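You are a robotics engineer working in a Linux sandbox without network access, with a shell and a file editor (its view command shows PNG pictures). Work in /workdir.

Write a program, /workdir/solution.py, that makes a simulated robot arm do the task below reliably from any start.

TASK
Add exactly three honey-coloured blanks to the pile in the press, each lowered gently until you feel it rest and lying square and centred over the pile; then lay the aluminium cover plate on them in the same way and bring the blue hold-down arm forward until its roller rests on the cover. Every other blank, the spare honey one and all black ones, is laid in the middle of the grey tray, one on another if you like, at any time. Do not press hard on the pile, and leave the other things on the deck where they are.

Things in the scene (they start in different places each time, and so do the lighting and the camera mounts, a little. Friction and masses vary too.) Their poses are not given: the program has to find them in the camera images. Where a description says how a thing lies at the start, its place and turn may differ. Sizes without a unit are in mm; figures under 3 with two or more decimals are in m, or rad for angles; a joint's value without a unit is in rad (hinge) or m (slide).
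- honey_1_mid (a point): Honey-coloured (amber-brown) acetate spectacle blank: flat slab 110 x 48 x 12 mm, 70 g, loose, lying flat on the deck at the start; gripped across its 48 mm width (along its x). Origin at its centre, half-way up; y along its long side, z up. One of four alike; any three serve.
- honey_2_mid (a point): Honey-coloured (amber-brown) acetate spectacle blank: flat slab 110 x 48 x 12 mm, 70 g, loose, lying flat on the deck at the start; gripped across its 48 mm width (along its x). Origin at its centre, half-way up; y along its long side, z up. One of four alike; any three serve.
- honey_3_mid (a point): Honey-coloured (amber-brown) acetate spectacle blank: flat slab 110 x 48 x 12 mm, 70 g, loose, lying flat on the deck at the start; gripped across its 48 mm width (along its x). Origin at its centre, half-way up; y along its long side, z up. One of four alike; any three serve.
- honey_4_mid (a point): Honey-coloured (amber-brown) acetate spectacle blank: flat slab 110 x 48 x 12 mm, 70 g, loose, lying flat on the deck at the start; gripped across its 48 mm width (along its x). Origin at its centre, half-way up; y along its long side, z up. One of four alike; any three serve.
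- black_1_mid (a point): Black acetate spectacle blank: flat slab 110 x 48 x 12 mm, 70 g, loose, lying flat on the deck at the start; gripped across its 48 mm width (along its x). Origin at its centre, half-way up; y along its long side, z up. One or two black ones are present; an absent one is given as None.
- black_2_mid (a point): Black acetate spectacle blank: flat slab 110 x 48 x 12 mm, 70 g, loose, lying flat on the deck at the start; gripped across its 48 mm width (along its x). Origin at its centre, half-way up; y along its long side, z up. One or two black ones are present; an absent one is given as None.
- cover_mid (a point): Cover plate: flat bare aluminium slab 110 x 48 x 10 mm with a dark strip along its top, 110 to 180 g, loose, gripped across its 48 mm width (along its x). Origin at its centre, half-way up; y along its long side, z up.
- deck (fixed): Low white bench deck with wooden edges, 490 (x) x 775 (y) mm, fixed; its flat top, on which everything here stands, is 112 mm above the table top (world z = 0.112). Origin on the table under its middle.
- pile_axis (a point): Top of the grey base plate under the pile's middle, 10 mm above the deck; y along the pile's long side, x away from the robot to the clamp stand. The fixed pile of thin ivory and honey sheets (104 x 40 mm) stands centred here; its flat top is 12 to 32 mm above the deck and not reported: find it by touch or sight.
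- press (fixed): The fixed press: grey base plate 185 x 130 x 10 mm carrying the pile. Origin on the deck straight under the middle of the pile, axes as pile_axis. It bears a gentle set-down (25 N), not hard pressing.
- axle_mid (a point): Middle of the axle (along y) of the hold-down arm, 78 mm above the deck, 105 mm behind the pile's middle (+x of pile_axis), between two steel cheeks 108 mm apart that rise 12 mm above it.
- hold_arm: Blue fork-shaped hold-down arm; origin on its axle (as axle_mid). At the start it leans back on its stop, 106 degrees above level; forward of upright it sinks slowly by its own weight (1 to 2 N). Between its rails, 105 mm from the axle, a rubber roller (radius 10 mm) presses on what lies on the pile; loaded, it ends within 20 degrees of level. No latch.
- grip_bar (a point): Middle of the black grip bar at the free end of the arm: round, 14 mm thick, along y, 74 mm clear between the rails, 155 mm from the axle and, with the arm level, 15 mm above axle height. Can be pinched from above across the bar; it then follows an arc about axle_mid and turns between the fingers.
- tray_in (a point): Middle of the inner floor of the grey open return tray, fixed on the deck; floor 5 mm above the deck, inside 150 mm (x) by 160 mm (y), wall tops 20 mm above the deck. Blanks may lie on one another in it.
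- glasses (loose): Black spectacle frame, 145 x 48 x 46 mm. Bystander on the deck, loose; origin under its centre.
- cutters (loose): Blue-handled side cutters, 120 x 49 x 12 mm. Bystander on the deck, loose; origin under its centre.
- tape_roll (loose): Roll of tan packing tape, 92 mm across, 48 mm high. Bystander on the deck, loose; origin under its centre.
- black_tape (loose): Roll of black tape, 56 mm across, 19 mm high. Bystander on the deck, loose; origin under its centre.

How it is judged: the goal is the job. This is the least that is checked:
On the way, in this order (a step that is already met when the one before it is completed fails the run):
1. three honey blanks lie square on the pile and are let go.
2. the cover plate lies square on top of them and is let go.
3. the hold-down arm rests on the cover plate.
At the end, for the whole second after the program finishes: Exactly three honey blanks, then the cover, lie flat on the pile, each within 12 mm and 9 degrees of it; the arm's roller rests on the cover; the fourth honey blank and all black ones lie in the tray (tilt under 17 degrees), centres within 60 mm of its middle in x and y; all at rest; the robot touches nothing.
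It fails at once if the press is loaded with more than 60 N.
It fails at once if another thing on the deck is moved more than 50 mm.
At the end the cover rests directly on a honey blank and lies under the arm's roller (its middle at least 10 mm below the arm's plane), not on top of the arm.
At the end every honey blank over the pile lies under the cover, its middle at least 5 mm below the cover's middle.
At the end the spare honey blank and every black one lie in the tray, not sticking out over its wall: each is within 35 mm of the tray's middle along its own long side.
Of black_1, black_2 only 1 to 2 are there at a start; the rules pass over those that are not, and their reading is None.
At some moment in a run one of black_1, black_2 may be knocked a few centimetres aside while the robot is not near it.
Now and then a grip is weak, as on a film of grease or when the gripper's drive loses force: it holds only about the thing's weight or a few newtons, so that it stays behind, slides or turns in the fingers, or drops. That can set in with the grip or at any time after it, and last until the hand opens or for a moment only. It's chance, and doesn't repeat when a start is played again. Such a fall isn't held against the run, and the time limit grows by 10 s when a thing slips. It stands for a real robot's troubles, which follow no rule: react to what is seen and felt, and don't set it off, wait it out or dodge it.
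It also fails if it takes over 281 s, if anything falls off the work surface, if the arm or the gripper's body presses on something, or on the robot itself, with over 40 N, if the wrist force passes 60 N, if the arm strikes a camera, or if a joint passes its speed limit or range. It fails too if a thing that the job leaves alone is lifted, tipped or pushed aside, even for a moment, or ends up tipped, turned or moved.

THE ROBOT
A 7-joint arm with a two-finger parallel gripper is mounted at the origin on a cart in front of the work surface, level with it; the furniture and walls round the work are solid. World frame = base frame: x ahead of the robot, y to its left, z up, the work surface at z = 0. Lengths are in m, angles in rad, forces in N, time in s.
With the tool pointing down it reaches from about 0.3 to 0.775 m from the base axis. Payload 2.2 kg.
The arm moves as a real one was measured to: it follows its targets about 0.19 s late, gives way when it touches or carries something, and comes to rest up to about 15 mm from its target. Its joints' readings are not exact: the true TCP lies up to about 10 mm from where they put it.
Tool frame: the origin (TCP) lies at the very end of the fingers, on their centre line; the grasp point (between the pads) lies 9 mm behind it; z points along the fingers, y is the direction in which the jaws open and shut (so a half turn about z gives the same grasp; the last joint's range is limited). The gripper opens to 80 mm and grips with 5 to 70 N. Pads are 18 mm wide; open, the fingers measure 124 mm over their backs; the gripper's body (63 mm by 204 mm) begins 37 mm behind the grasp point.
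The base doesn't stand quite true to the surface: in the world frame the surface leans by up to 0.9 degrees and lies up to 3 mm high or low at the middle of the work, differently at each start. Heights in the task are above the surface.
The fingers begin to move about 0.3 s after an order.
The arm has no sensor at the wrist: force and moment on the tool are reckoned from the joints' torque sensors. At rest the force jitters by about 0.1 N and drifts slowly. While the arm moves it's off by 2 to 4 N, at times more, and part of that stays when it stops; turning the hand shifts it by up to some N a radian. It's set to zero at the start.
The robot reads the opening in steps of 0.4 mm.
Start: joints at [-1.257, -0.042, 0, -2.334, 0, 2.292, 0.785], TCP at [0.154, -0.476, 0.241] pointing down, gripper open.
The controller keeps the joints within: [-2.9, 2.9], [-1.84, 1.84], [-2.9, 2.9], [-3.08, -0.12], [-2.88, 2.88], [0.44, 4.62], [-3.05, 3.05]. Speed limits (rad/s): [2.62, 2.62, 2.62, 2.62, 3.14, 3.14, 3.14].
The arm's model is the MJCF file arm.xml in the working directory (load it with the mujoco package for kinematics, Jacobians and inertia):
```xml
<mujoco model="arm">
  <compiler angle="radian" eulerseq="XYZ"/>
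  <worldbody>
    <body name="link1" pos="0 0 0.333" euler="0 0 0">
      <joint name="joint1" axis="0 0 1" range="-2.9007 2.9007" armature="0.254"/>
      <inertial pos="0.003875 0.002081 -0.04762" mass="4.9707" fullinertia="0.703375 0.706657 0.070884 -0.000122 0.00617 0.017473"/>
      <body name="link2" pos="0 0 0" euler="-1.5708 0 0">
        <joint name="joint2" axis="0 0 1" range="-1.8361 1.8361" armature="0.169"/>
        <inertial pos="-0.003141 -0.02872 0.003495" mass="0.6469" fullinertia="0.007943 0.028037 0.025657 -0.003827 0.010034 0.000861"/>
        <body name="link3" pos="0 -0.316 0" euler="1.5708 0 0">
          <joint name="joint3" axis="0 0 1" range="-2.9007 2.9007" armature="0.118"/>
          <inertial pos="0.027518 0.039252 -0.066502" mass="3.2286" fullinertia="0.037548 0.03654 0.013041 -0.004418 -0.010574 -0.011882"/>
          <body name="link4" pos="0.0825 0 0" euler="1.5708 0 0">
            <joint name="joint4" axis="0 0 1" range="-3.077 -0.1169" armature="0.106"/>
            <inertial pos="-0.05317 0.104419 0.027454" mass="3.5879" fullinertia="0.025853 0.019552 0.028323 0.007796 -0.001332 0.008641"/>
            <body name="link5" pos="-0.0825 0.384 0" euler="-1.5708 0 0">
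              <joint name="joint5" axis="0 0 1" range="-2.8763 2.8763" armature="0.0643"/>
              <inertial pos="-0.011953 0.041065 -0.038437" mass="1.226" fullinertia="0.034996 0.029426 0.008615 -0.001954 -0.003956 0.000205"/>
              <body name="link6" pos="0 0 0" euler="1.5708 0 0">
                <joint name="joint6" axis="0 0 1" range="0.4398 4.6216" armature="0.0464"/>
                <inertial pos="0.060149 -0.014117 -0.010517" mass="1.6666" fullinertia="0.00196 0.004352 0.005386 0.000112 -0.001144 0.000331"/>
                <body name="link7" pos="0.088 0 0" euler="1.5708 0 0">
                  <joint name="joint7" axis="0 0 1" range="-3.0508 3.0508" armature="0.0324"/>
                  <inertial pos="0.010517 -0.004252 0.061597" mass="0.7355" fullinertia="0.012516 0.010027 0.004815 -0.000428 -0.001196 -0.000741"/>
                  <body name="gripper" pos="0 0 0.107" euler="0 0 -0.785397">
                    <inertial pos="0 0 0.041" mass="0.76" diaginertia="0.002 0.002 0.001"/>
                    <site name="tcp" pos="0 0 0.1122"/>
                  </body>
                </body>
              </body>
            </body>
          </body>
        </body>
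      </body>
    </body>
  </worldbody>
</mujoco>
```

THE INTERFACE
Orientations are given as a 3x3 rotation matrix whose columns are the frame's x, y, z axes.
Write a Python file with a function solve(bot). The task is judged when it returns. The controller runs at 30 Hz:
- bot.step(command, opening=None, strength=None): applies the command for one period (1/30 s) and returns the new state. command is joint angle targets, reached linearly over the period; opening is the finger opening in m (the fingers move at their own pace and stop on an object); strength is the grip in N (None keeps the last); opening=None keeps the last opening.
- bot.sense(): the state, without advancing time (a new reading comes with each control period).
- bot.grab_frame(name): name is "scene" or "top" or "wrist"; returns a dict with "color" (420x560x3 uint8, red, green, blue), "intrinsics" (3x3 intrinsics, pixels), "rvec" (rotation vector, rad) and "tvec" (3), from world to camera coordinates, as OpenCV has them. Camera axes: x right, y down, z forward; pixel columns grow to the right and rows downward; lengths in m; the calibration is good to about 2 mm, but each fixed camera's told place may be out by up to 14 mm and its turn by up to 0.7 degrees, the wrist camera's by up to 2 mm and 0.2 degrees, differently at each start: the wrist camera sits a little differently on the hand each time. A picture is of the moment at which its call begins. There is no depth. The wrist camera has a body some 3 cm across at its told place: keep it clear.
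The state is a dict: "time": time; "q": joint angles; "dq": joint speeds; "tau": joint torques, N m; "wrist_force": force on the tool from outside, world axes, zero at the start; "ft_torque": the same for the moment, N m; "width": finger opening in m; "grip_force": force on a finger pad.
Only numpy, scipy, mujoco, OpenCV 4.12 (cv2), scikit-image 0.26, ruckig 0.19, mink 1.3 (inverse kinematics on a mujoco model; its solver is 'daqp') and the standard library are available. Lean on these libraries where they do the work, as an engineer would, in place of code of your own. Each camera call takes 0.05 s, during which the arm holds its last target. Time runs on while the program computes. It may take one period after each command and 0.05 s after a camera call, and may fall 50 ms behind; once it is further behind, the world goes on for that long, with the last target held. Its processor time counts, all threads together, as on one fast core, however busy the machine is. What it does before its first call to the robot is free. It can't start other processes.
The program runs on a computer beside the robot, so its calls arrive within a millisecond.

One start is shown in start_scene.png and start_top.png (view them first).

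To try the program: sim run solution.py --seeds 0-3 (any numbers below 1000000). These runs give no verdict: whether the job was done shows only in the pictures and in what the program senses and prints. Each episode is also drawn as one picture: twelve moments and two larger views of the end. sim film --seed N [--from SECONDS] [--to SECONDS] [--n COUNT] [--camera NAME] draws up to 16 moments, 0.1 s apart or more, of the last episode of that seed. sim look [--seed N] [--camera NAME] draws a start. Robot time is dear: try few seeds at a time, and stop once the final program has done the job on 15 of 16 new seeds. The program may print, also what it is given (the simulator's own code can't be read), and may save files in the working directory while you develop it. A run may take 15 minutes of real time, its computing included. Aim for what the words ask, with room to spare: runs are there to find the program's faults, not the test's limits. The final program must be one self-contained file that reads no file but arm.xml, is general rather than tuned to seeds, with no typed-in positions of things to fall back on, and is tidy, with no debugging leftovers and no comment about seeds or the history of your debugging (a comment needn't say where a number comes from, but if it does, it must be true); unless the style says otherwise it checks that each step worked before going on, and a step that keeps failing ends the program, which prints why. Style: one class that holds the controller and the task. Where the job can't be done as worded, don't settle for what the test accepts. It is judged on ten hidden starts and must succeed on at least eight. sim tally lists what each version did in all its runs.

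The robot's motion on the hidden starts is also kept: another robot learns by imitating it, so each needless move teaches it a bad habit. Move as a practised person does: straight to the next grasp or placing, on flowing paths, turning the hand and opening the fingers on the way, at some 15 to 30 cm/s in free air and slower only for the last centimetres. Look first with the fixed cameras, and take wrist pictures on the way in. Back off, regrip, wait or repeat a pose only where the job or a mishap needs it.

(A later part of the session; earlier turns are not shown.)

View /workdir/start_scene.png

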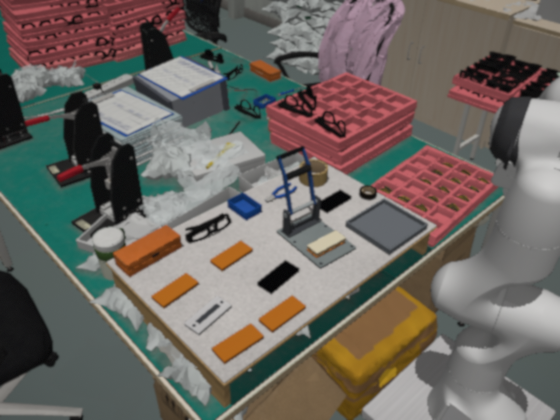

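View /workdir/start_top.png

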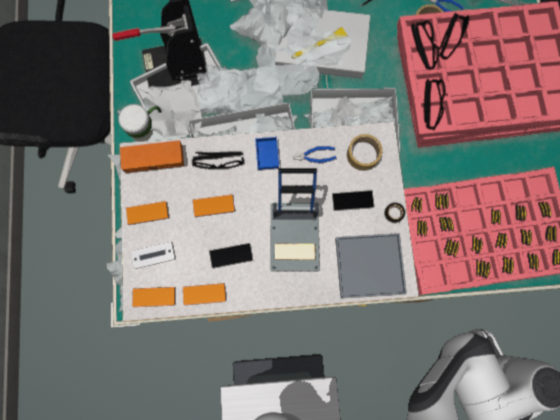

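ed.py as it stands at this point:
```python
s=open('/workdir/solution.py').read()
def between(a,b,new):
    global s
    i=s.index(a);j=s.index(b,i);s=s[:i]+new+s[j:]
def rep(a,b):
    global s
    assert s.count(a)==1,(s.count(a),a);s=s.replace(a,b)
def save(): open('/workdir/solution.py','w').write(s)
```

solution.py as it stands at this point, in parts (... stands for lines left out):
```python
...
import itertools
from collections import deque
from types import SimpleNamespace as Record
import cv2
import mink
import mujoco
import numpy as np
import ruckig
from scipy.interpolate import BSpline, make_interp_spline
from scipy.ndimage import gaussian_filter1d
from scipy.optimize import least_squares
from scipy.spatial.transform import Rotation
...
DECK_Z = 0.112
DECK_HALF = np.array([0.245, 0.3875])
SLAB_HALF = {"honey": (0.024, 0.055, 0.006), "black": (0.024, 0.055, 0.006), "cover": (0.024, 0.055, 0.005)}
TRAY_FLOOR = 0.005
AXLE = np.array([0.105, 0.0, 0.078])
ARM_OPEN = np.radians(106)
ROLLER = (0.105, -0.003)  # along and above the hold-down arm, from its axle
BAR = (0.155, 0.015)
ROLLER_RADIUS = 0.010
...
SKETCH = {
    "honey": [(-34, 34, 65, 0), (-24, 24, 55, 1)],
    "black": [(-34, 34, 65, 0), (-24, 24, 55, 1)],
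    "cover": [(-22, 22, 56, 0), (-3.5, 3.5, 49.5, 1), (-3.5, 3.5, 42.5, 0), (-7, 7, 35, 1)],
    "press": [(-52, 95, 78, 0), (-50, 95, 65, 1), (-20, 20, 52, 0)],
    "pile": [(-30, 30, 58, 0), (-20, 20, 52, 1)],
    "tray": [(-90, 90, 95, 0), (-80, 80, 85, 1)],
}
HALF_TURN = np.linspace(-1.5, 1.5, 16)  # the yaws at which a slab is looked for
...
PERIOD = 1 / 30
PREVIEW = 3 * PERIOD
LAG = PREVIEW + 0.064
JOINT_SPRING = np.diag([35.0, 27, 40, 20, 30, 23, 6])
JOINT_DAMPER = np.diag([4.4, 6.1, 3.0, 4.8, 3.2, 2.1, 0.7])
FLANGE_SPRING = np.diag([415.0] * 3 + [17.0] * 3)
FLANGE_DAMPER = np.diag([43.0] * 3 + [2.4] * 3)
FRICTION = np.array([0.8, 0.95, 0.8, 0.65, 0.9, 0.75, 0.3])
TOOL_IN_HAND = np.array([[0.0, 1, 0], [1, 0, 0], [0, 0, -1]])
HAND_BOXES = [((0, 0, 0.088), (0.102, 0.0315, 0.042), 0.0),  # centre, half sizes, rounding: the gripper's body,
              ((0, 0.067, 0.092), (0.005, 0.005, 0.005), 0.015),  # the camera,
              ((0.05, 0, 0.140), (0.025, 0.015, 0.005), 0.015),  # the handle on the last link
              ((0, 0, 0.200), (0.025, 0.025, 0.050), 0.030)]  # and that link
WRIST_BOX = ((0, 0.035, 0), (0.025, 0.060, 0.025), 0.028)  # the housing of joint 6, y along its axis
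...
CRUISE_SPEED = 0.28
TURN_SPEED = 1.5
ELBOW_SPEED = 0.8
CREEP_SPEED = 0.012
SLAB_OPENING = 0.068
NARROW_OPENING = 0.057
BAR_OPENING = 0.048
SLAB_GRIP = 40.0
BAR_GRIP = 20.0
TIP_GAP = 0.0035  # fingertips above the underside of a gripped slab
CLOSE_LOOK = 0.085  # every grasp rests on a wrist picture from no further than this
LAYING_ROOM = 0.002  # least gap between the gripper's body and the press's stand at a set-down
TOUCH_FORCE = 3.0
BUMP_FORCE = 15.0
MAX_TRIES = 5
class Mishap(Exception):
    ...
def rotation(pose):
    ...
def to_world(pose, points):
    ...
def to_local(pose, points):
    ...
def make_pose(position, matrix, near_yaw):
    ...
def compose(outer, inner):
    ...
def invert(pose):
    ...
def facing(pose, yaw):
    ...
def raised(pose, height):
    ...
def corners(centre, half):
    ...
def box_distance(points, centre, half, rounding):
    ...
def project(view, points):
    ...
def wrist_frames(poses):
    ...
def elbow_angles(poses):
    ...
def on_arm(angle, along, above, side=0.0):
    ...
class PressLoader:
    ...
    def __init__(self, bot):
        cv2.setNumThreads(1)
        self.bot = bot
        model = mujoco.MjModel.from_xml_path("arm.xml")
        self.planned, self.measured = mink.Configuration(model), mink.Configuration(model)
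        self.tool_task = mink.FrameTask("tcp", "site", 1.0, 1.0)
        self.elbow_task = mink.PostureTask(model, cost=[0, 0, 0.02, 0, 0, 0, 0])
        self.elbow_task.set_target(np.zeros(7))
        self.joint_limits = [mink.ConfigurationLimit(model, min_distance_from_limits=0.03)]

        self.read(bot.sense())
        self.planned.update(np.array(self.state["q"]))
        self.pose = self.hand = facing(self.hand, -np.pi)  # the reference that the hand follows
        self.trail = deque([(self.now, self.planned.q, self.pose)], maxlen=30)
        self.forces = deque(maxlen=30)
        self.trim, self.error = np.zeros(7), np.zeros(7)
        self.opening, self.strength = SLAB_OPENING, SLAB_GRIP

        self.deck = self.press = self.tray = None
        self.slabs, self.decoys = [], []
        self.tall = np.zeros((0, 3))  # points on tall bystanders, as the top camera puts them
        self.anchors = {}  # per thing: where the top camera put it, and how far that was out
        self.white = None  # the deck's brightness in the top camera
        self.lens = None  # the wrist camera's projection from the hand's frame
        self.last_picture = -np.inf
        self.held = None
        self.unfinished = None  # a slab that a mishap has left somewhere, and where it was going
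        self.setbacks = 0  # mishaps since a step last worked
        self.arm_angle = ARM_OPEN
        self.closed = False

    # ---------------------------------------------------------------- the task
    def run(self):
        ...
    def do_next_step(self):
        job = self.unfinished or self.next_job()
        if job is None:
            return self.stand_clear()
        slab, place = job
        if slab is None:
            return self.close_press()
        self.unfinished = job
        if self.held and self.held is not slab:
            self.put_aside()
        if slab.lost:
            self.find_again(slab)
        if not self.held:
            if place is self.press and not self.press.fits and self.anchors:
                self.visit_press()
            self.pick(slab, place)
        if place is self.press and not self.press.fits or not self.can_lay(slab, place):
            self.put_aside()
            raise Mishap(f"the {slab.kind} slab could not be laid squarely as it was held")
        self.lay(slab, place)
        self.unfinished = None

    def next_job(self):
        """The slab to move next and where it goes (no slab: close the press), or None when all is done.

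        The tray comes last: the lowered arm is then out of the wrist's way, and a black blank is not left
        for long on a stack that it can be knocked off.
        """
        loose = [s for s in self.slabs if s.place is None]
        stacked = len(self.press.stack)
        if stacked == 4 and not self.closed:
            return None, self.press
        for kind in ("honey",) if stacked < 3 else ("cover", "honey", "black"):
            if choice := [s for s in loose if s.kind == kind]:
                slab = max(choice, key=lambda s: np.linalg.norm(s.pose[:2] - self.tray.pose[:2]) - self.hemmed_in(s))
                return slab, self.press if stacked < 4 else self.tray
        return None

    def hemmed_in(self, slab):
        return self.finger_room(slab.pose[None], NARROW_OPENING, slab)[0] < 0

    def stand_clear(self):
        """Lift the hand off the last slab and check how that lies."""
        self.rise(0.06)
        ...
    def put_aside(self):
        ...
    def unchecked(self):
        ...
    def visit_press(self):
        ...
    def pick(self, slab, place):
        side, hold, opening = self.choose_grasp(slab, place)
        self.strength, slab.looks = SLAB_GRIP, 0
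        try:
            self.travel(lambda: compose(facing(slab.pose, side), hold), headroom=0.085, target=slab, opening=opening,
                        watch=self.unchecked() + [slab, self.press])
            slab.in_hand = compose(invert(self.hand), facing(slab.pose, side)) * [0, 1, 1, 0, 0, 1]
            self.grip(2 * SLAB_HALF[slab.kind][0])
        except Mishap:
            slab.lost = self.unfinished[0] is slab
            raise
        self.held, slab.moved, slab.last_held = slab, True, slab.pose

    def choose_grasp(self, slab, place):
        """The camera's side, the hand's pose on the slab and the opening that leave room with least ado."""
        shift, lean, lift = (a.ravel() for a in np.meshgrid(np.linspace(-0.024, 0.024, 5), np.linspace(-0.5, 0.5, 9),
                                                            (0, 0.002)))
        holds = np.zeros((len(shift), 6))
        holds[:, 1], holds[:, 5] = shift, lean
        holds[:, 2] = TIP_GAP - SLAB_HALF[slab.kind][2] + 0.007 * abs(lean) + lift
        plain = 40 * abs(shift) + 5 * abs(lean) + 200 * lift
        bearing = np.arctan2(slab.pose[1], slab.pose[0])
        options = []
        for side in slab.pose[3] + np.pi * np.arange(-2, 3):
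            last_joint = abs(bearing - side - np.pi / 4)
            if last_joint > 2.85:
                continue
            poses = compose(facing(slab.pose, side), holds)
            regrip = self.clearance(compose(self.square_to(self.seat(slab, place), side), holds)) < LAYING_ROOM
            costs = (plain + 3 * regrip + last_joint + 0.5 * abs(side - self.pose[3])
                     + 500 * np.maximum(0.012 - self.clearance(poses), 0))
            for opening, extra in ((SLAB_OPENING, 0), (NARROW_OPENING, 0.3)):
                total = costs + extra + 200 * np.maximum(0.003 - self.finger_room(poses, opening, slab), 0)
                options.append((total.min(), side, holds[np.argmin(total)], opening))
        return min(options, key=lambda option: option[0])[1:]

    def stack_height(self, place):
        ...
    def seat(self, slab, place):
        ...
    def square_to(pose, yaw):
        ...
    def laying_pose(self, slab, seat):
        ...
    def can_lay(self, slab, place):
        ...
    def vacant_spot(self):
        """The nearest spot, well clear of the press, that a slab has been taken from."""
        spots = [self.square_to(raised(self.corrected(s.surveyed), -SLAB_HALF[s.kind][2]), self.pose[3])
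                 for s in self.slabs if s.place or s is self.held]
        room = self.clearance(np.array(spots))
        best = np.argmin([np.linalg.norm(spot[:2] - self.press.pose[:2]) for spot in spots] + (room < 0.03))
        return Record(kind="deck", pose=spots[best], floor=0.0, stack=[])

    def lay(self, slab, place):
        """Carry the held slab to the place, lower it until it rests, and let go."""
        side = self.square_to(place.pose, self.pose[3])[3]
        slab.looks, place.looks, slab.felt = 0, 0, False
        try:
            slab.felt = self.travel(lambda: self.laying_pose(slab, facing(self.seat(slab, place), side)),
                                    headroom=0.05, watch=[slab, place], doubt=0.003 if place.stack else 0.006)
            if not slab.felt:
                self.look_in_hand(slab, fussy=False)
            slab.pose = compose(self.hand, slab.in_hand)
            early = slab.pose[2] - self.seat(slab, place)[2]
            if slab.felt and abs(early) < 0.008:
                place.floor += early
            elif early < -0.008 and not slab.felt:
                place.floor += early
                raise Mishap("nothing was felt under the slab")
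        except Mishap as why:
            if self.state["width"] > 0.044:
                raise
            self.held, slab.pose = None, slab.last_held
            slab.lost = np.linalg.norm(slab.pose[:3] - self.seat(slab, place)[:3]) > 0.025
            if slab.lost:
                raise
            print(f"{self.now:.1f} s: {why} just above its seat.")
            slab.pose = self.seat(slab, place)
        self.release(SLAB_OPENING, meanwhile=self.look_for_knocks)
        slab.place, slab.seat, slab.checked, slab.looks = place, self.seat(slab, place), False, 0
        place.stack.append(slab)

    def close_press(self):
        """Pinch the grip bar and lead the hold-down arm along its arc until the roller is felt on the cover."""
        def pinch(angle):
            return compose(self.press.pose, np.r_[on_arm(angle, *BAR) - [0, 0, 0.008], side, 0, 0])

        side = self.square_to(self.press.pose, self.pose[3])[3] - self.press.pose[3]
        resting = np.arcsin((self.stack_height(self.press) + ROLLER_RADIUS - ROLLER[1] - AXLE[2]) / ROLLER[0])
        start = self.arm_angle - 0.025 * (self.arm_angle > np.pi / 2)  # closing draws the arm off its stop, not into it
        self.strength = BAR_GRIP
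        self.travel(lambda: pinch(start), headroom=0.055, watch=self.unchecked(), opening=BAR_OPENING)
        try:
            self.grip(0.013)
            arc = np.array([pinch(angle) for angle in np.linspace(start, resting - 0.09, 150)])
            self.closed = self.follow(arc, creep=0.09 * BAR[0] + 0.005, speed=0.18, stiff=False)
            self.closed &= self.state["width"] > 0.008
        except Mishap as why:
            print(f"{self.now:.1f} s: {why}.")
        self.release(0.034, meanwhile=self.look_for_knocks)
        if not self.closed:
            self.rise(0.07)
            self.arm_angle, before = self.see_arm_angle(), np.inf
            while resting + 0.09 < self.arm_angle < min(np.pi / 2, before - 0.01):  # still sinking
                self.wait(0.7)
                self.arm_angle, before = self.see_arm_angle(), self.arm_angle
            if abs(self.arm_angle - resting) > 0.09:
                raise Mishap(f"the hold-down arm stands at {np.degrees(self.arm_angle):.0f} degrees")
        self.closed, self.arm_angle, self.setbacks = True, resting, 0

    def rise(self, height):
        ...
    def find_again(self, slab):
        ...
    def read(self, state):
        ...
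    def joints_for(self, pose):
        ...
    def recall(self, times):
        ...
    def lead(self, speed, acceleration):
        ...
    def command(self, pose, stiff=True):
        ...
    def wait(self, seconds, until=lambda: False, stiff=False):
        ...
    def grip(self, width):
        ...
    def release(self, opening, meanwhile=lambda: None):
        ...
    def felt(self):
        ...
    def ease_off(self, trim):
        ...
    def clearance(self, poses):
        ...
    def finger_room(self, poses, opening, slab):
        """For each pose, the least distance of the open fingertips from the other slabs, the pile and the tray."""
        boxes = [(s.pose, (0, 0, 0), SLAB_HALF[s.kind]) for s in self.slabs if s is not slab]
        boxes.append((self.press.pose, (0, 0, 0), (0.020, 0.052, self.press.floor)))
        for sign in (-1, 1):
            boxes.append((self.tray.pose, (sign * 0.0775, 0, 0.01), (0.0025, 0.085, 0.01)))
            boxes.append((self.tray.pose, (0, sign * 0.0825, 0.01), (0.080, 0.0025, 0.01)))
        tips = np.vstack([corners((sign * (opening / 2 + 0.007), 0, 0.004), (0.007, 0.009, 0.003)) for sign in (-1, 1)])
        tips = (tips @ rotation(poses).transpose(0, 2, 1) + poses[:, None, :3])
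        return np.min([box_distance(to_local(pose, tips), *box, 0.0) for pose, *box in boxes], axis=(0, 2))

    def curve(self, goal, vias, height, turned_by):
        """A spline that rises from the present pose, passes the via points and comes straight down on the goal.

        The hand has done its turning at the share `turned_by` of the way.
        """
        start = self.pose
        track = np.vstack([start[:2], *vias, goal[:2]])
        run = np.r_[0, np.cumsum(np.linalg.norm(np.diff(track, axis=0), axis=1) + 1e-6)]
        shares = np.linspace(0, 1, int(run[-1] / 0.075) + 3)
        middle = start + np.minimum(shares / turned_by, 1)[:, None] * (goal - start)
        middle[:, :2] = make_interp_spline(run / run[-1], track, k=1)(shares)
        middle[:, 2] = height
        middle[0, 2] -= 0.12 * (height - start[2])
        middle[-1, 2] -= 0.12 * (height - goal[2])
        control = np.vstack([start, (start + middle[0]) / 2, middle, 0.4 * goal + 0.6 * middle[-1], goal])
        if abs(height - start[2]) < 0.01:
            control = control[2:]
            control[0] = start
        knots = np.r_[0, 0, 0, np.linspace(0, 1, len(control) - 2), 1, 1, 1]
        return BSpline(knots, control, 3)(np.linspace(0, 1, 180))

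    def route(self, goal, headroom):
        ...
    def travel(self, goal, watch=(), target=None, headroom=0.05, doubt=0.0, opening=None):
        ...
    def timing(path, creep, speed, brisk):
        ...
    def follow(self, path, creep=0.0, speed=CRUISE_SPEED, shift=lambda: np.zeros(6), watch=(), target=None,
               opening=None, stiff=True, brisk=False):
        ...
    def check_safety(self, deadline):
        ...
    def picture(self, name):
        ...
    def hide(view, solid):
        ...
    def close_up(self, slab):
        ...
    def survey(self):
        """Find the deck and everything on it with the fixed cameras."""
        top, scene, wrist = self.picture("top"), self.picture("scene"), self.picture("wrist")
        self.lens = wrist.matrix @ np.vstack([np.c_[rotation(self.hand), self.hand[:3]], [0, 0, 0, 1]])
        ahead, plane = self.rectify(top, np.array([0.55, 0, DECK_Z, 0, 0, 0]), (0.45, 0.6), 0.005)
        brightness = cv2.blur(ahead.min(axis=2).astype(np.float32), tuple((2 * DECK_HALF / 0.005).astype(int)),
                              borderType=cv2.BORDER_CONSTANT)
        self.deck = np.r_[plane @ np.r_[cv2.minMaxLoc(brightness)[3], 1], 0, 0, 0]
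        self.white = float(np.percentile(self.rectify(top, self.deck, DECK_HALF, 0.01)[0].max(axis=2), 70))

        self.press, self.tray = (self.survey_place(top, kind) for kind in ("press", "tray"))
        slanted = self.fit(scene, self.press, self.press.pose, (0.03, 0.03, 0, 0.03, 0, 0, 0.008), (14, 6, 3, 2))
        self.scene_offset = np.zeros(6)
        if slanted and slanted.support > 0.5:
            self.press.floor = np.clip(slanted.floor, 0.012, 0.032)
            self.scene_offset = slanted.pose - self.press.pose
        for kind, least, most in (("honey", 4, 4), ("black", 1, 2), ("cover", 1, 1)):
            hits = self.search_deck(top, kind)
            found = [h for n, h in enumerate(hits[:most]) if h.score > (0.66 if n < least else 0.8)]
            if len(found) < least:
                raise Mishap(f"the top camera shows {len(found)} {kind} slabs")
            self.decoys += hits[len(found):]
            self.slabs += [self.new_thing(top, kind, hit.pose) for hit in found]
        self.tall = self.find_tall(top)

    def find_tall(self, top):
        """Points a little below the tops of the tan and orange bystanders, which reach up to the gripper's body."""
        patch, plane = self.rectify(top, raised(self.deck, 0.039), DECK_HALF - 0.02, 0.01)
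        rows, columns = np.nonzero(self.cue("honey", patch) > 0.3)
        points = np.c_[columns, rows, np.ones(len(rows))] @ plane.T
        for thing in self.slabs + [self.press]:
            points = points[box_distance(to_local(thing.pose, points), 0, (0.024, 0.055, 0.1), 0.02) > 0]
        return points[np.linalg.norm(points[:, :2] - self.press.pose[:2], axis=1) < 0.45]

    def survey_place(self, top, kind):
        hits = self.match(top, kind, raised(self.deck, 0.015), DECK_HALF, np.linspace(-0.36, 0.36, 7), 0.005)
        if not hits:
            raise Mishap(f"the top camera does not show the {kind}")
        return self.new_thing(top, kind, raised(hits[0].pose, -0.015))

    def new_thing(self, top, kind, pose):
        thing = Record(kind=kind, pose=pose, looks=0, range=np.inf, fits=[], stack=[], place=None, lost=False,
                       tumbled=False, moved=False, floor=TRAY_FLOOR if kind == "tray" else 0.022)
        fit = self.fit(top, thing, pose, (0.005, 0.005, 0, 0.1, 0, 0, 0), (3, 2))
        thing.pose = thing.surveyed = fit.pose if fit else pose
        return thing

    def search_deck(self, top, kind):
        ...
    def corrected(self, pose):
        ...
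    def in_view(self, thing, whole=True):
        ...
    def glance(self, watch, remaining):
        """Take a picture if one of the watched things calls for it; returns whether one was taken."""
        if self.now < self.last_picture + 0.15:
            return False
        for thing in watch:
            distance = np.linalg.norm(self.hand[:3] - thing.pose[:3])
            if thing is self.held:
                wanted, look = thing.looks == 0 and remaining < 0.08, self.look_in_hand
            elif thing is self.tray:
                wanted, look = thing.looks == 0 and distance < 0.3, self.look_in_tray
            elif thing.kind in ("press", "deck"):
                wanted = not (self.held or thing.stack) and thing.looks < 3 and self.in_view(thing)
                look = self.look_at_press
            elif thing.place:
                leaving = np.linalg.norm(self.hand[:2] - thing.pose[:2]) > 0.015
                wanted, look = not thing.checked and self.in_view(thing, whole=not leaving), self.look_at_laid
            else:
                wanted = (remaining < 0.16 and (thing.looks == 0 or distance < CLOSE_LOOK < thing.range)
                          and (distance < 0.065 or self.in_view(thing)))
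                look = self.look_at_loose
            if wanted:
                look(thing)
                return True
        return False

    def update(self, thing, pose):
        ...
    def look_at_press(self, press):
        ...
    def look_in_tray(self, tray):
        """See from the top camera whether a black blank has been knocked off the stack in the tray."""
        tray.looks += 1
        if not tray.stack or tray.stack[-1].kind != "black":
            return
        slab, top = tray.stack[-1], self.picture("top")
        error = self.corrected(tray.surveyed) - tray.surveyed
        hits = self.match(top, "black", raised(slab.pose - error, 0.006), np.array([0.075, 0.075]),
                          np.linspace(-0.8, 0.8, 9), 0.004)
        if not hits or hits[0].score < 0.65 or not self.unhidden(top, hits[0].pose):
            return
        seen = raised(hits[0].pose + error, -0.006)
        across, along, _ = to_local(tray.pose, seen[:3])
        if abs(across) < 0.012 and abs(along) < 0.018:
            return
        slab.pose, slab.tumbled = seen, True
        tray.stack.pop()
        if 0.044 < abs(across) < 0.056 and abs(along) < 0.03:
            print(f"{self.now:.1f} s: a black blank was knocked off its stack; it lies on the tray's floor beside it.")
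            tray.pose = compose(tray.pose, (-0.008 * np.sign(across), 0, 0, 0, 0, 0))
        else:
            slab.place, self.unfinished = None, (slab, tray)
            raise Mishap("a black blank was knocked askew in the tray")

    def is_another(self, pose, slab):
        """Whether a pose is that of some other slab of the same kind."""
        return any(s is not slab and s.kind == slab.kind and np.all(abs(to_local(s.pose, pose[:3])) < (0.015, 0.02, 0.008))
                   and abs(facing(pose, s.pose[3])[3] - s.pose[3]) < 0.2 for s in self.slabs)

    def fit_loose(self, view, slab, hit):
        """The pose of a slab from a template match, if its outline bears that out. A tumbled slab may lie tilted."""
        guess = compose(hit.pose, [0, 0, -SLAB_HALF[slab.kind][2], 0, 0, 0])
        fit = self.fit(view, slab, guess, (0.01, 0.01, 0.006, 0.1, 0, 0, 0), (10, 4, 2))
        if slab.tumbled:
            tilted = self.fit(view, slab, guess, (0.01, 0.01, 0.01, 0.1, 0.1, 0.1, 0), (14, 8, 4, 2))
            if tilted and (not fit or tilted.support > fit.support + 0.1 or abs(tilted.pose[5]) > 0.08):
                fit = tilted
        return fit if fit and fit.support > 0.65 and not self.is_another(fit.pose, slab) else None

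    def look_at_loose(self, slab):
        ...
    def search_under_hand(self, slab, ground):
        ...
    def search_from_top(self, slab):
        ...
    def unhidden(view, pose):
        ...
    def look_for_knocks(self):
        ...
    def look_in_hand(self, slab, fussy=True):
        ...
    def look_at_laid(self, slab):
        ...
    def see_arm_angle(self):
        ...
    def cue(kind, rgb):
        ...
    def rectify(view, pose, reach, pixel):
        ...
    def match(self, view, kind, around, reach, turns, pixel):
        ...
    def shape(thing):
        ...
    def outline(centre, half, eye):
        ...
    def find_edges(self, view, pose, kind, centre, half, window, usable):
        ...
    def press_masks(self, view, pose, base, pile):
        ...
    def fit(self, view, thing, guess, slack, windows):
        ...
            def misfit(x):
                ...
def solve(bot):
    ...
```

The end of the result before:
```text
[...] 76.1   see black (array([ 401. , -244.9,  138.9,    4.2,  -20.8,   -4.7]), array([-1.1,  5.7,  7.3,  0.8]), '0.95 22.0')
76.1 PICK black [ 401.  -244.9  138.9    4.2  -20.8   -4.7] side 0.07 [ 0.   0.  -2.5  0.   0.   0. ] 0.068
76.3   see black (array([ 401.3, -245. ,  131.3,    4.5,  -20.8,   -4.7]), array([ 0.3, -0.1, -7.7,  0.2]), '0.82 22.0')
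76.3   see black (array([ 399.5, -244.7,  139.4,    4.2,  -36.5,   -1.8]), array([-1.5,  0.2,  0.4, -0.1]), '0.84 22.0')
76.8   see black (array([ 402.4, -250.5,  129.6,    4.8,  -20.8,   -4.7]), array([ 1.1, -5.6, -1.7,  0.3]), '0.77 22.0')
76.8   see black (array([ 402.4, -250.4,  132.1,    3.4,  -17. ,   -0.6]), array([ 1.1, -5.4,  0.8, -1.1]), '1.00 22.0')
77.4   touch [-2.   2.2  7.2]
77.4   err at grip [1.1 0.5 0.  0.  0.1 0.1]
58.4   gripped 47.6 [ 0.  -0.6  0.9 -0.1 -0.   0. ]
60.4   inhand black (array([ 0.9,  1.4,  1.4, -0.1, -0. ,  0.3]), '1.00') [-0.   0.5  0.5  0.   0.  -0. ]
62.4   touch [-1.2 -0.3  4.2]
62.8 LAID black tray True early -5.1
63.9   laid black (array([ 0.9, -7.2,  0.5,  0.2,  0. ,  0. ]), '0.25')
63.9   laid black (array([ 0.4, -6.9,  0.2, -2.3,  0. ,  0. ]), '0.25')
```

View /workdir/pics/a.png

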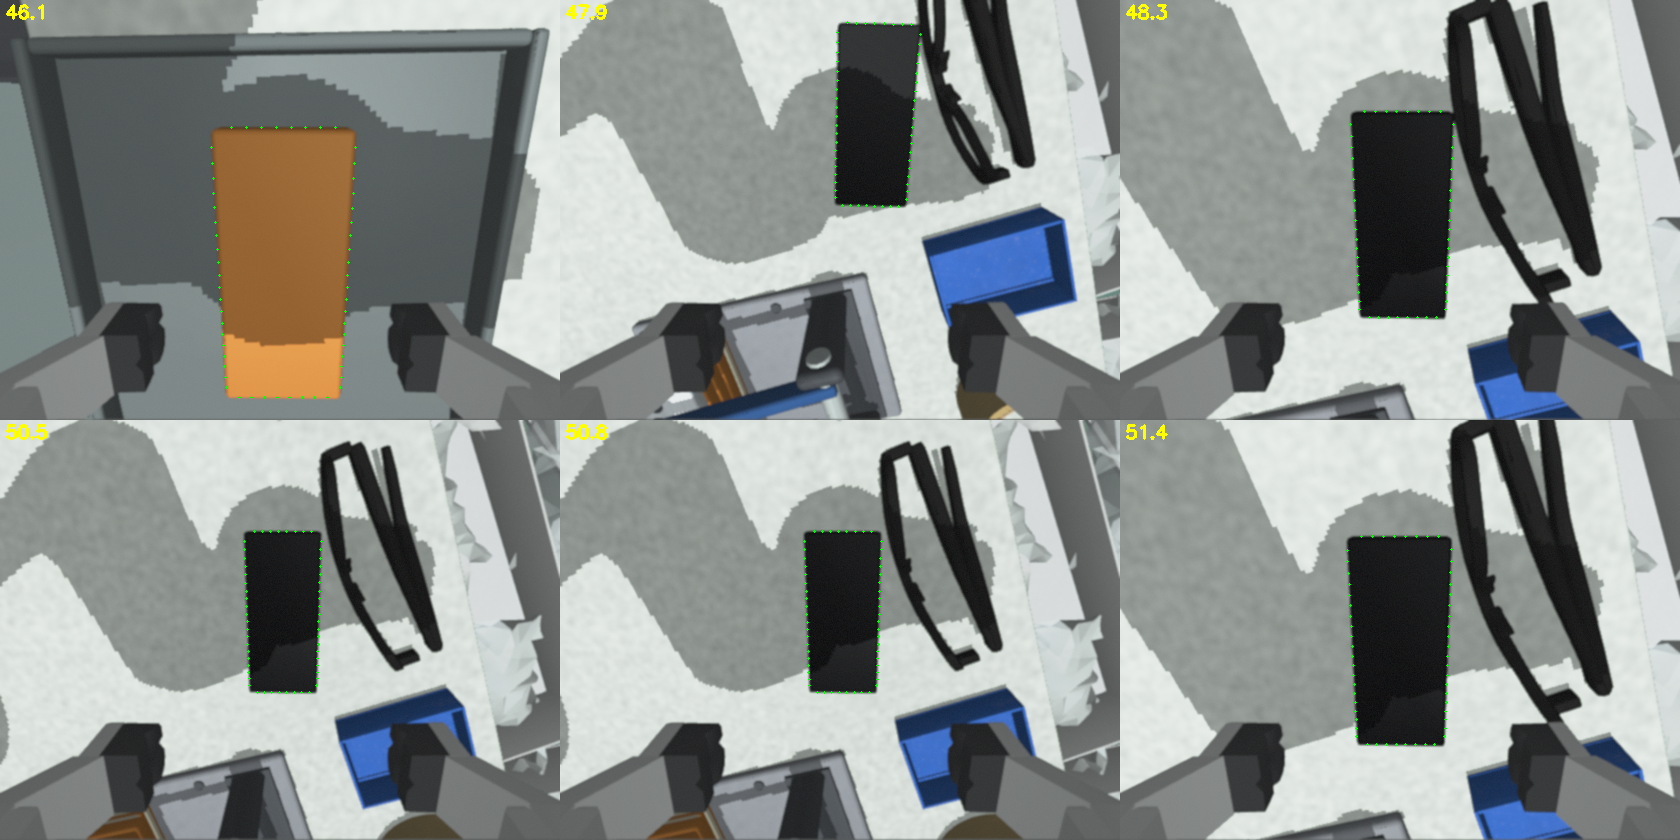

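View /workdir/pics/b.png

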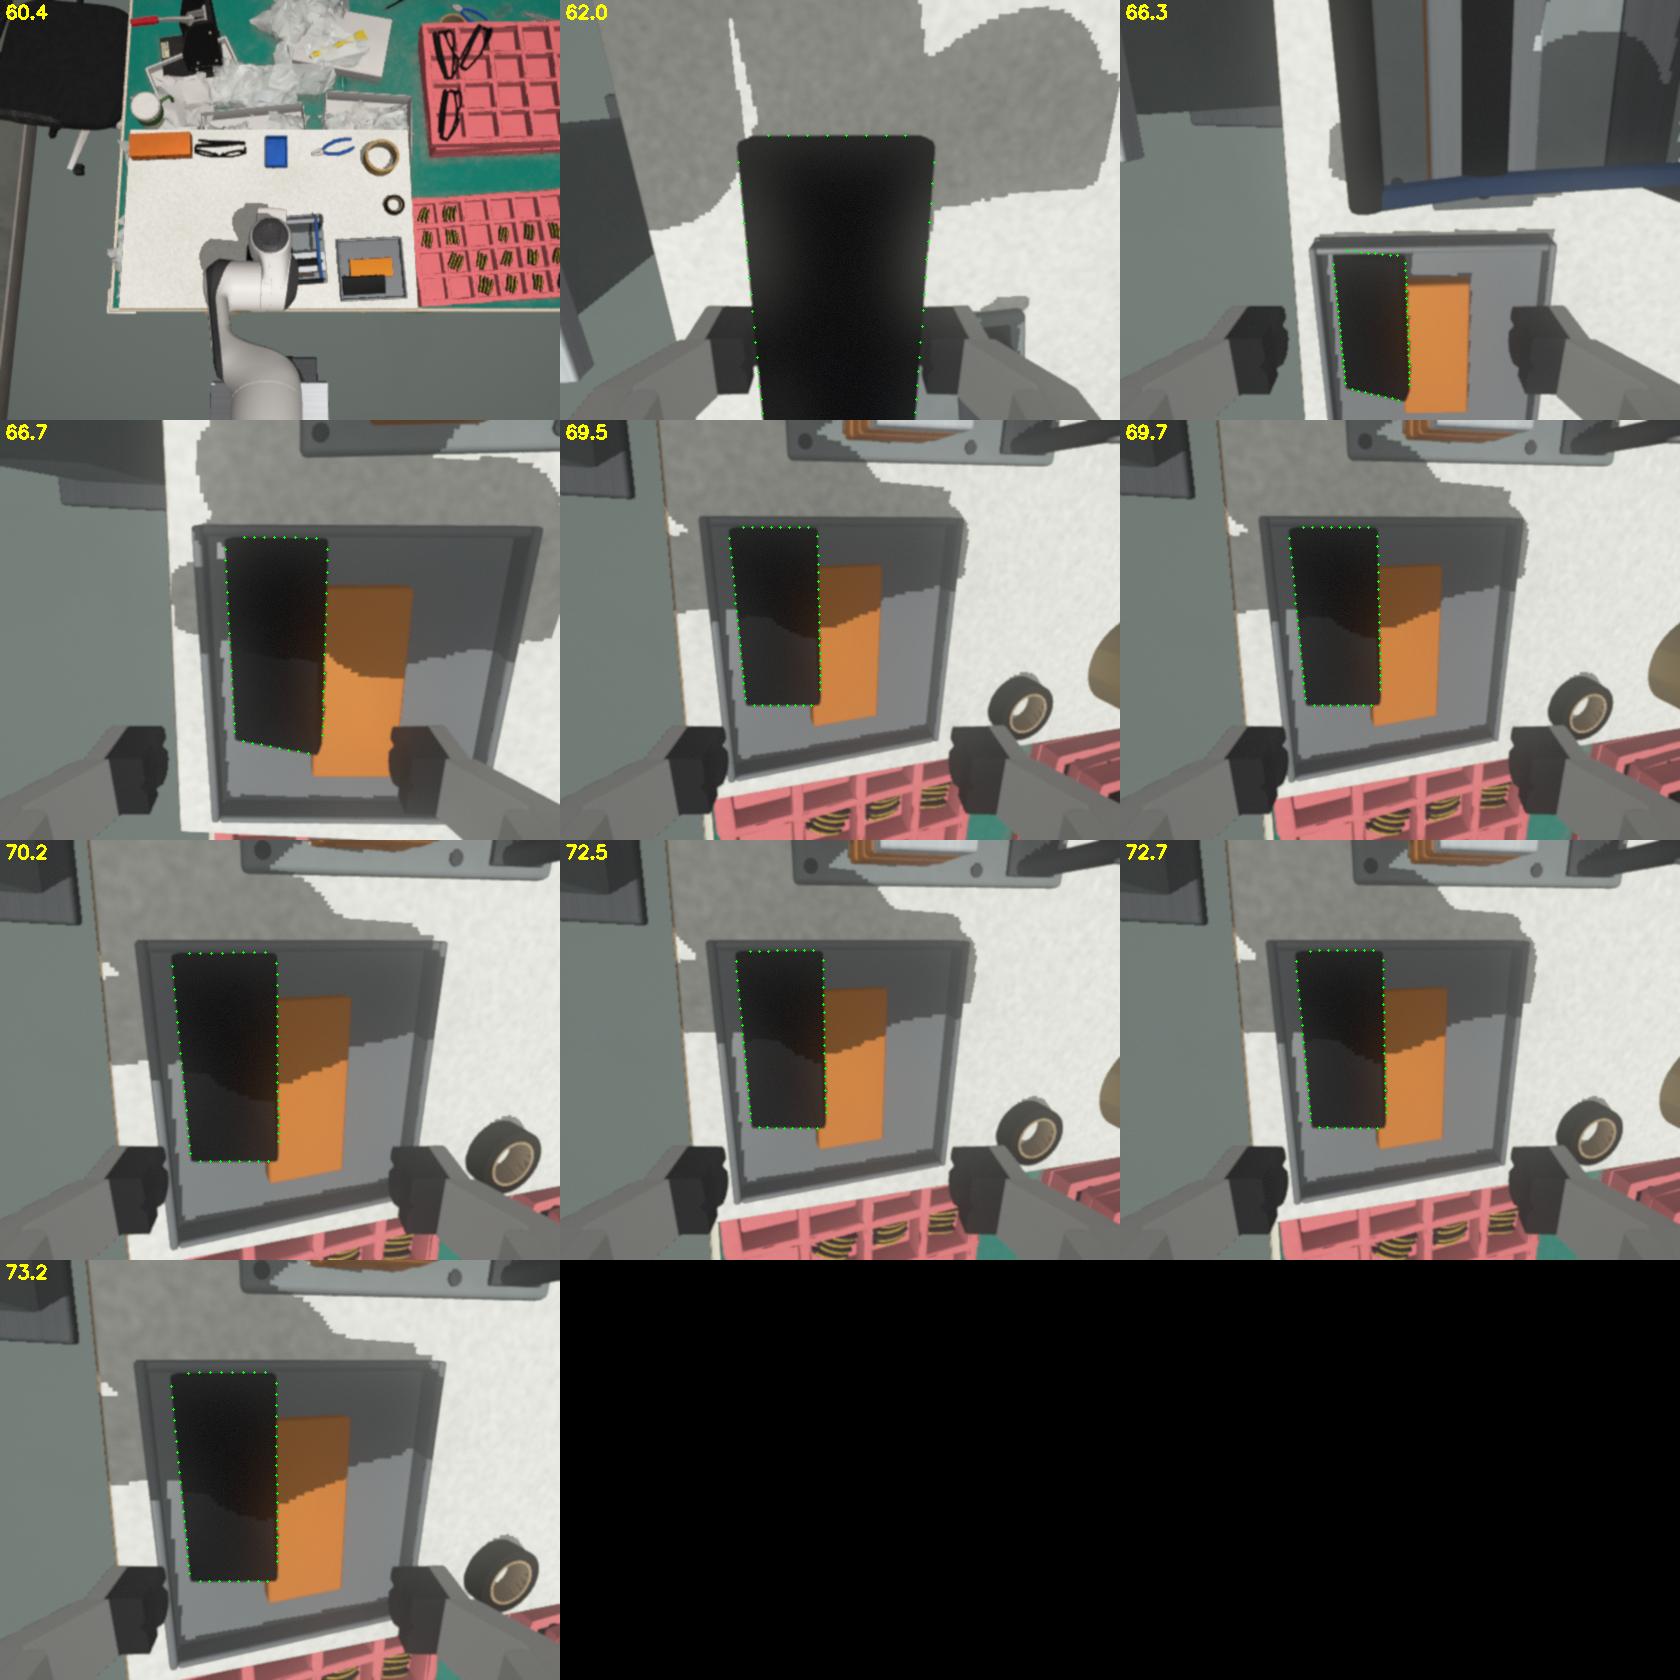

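```bash
cd /workdir; python - <<'E'
from ed import *
between("    def next_job(self):","    def hemmed_in",'''    def next_job(self):
        """The slab to move next and where it goes (no slab: close the press), or None when all is done.

        The black blanks go first, so that the spare honey one lies on top and holds them if they are knocked.
        """
        def order(slab):
            away = np.linalg.norm(slab.pose[:2] - self.tray.pose[:2])
            return self.hemmed_in(slab), -slab.pose[0] if slab.kind == "black" else away

        loose = [s for s in self.slabs if s.place is None]
        spare = None if any(s.kind == "honey" and s.place is self.tray for s in self.slabs) else "honey"
        for kind, place in (("black", self.tray), (spare, self.tray), ("honey", self.press), ("cover", self.press)):
            if choice := [s for s in loose if s.kind == kind]:
                return min(choice, key=order), place
        return None if self.closed else (None, self.press)

''')
rep("""            self.travel(lambda: compose(facing(slab.pose, side), hold), headroom=0.085, target=slab, opening=opening,
                        watch=self.unchecked() + [slab, self.press])
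            slab.in_hand = compose(invert(self.hand), facing(slab.pose, side)) * [0, 1, 1, 0, 0, 1]
""","""            touched = self.travel(lambda: compose(facing(slab.pose, side), hold), headroom=0.085, target=slab,
                                  opening=opening, watch=self.unchecked() + [slab, self.press])
            slab.in_hand = compose(invert(self.hand), facing(slab.pose, side)) * [0, 1, 1, 0, 0, 1]
            if touched and invert(slab.in_hand)[2] > hold[2] + 0.005:
                raise Mishap(f"a finger met something beside the {slab.kind} slab")
""")
rep("self.strength, slab.looks = SLAB_GRIP, 0","self.strength, slab.looks, self.press.looks = SLAB_GRIP, 0, 0")
rep("thing.looks < 3 and self.in_view","thing.looks < 2 and self.in_view")
rep("                place.floor += early\n            elif","                place.floor += np.clip(early, -0.002, 0.002) if place.stack else early\n            elif")
rep("self.release(SLAB_OPENING, meanwhile=self.look_for_knocks)","self.release(place.opening, meanwhile=self.look_for_knocks)")
rep('floor=0.0, stack=[])','floor=0.0, stack=[], opening=SLAB_OPENING)')
rep("tumbled=False, moved=False,","tumbled=False, moved=False, opening=SLAB_OPENING,")
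between("    def find_tall(","    def survey_place",'''    def find_bystanders(self, top):
        """Points on whatever else is on the deck: all of it, and the tan and orange things, which are tall."""
        patch, plane = self.rectify(top, raised(self.deck, 0.02), DECK_HALF - 0.015, 0.005)
        value = patch.max(axis=2)
        rows, columns = np.nonzero((value < 0.4 * self.white) | (patch.min(axis=2) < 0.7 * value))
        points = np.c_[columns, rows, np.ones(len(rows))] @ plane.T
        other = box_distance(to_local(self.press.pose, points), (0.08, 0, 0), (0.14, 0.07, 0.1), 0.015) > 0
        other &= box_distance(to_local(self.tray.pose, points), 0, (0.08, 0.085, 0.1), 0.01) > 0
        for slab in self.slabs:
            other &= box_distance(to_local(slab.pose, points), 0, (0.024, 0.055, 0.1), 0.012) > 0
        tall = other & (self.cue("honey", patch[rows, columns]) > 0.3) & (rows % 2 == 0) & (columns % 2 == 0)
        return points[other], points[tall] + 0.019 * (top.eye - points[tall]) / (top.eye[2] - points[tall, 2:])

''')
rep("self.tall = self.find_tall(top)","self.clutter, self.tall = self.find_bystanders(top)")
rep("self.tall = np.zeros((0, 3))  # points on tall bystanders, as the top camera puts them","self.clutter = self.tall = None  # points on the bystanders, as the top camera puts them")
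rep("from the other slabs, the pile and the tray","from everything round the slab")
between("        tips = (tips @","    def curve(",'''        tips = tips @ rotation(poses).transpose(0, 2, 1) + poses[:, None, :3]
        room = np.min([box_distance(to_local(pose, tips), *box, 0.0) for pose, *box in boxes], axis=(0, 2))
        clutter = self.clutter + (self.corrected(slab.pose) - slab.pose)[:3]
        clutter = clutter[np.linalg.norm(clutter - slab.pose[:3], axis=1) < 0.09]
        beside = abs((clutter - poses[:, None, :3]) @ rotation(poses))
        gaps = box_distance(beside, (opening / 2 + 0.009, 0, 0), (0.009, 0.01, 0.1), 0.003)
        return np.minimum(room, gaps.min(axis=1, initial=1.0))

''')
rep("200 * np.maximum(0.003 - self.finger_room","300 * np.maximum(0.003 - self.finger_room")
rep("np.linspace(-0.024, 0.024, 5), np.linspace(-0.5, 0.5, 9),\n                                                            (0, 0.002)))","np.linspace(-0.036, 0.036, 7), np.linspace(-0.5, 0.5, 9),\n                                                            (0, 0.002)))")
rep("plain = 40 * abs(shift) +","plain = 25 * abs(shift) + 1500 * shift ** 2 +")
between("        guess = compose(hit.pose","        return fit if fit and",'''        guess = compose(hit.pose, [0, 0, -SLAB_HALF[slab.kind][2], 0, 0, 0])
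        fit = self.fit(view, slab, guess * [1, 1, 1, 1, 0, 0], (0.01, 0.01, 0.006, 0.1, 0, 0, 0), (10, 4, 2))
        if slab.tumbled and (not fit or fit.support < 0.97):
            tilted = self.fit(view, slab, guess, (0.01, 0.01, 0.01, 0.1, 0.1, 0.1, 0), (14, 8, 4, 2))
            if tilted and (not fit or tilted.support > fit.support + 0.05):
                fit = tilted
''')
between("        if abs(across) < 0.012","    def is_another",'''        if abs(across) < 0.008 and abs(along) < 0.012:
            return
        print(f"{self.now:.1f} s: a black blank has been knocked aside in the tray.")
        slab.pose, tray.opening, alone = seen, NARROW_OPENING, len(tray.stack) == 1
        if abs(across) < (0.039 if alone else 0.021):
            tray.pose = compose(tray.pose, (0.7 * across, 0.7 * along, 0, 0, 0, 0))
        elif alone:
            tray.stack.pop()
            tray.pose = compose(tray.pose, (across - 0.07 * np.sign(across), 0, 0, 0, 0, 0))
        else:
            self.leaning = tray.stack.pop()
            raise Mishap("it no longer lies flat on the other one")

''')
rep("        self.closed = False\n","        self.closed = False\n        self.leaning = None  # a blank in the tray that has slid half off the one under it\n")
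rep("""        job = self.unfinished or self.next_job()
""","""        if self.leaning:
            return self.push_flat(self.leaning)
        job = self.unfinished or self.next_job()
""")
rep("    def close_press(self):",'''    def push_flat(self, slab):
        """Push a leaning blank, which leaves no room for a finger, off the stack and onto the tray's floor."""
        if self.held:
            self.put_aside()
        tray = self.square_to(self.tray.pose, self.pose[3])
        across, along, _ = to_local(tray, slab.pose[:3])
        height = self.stack_height(self.tray) + 0.004
        start, end = (compose(tray, (x, along / 2, height, 0, 0, 0))
                      for x in (across - 0.05 * np.sign(across), 0.0125 * np.sign(across)))
        self.travel(lambda: start, opening=0.001)
        self.follow(np.linspace(self.pose, end, 30), speed=0.03, stiff=False)
        self.wait(LAG)
        self.leaning = None

    def close_press(self):''')
save()
E
export OMP_NUM_THREADS=1; (python offsim.py 0 4 0.8 >o1 2>&1 & python offsim.py 4 8 1.2 >o2 2>&1 & python offsim.py 8 12 >o3 2>&1; wait); cat o1 o2 o3 | grep -v err
```

```text
data/s23524480.pkl
   grasp honey [ 0.251 -0.097] side 0.16 [0.    0.001 0.5  ] 0.068 room 0.018
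Done after 61 s.
data/s23524682.pkl
   grasp honey [ 0.106 -0.147] side 0.11 [ 0.    -0.002  0.125] 0.068 room 0.014
Done after 58 s.
data/s23526049.pkl
   grasp honey [ 0.255 -0.091] side 0.03 [-0.012  0.001  0.5  ] 0.068 room 0.014
Done after 52 s.
data/s23526082.pkl
   grasp honey [ 0.203 -0.106] side -0.25 [-0.024  0.002  0.375] 0.068 room 0.008
Done after 60 s.
data/s23531679.pkl
Done after 60 s.
data/s23532764.pkl
   grasp cover [ 0.207 -0.124] side 0.37 [0.024 0.002 0.5  ] 0.068 room 0.016
52.4 s: the hand could not line up with its goal.
   grasp cover [ 0.209 -0.126] side 0.30 [0.024 0.002 0.5  ] 0.068 room 0.018
Done after 72 s.
data/s23533337.pkl
   grasp honey [ 0.161 -0.164] side -0.02 [ 0.    -0.001  0.25 ] 0.068 room 0.017
Done after 59 s.
data/s23535345.pkl
Done after 50 s.
data/s23539888.pkl
Done after 49 s.
data/s23540046.pkl
   grasp honey [ 0.161 -0.174] side 0.07 [0.    0.    0.125] 0.068 room 0.009
Done after 51 s.
data/s23540172.pkl
Done after 59 s.
data/s23542683.pkl
   grasp black [ 0.156 -0.215] side -0.15 [ 0.012 -0.003  0.   ] 0.068 room 0.010
Done after 55 s.
```

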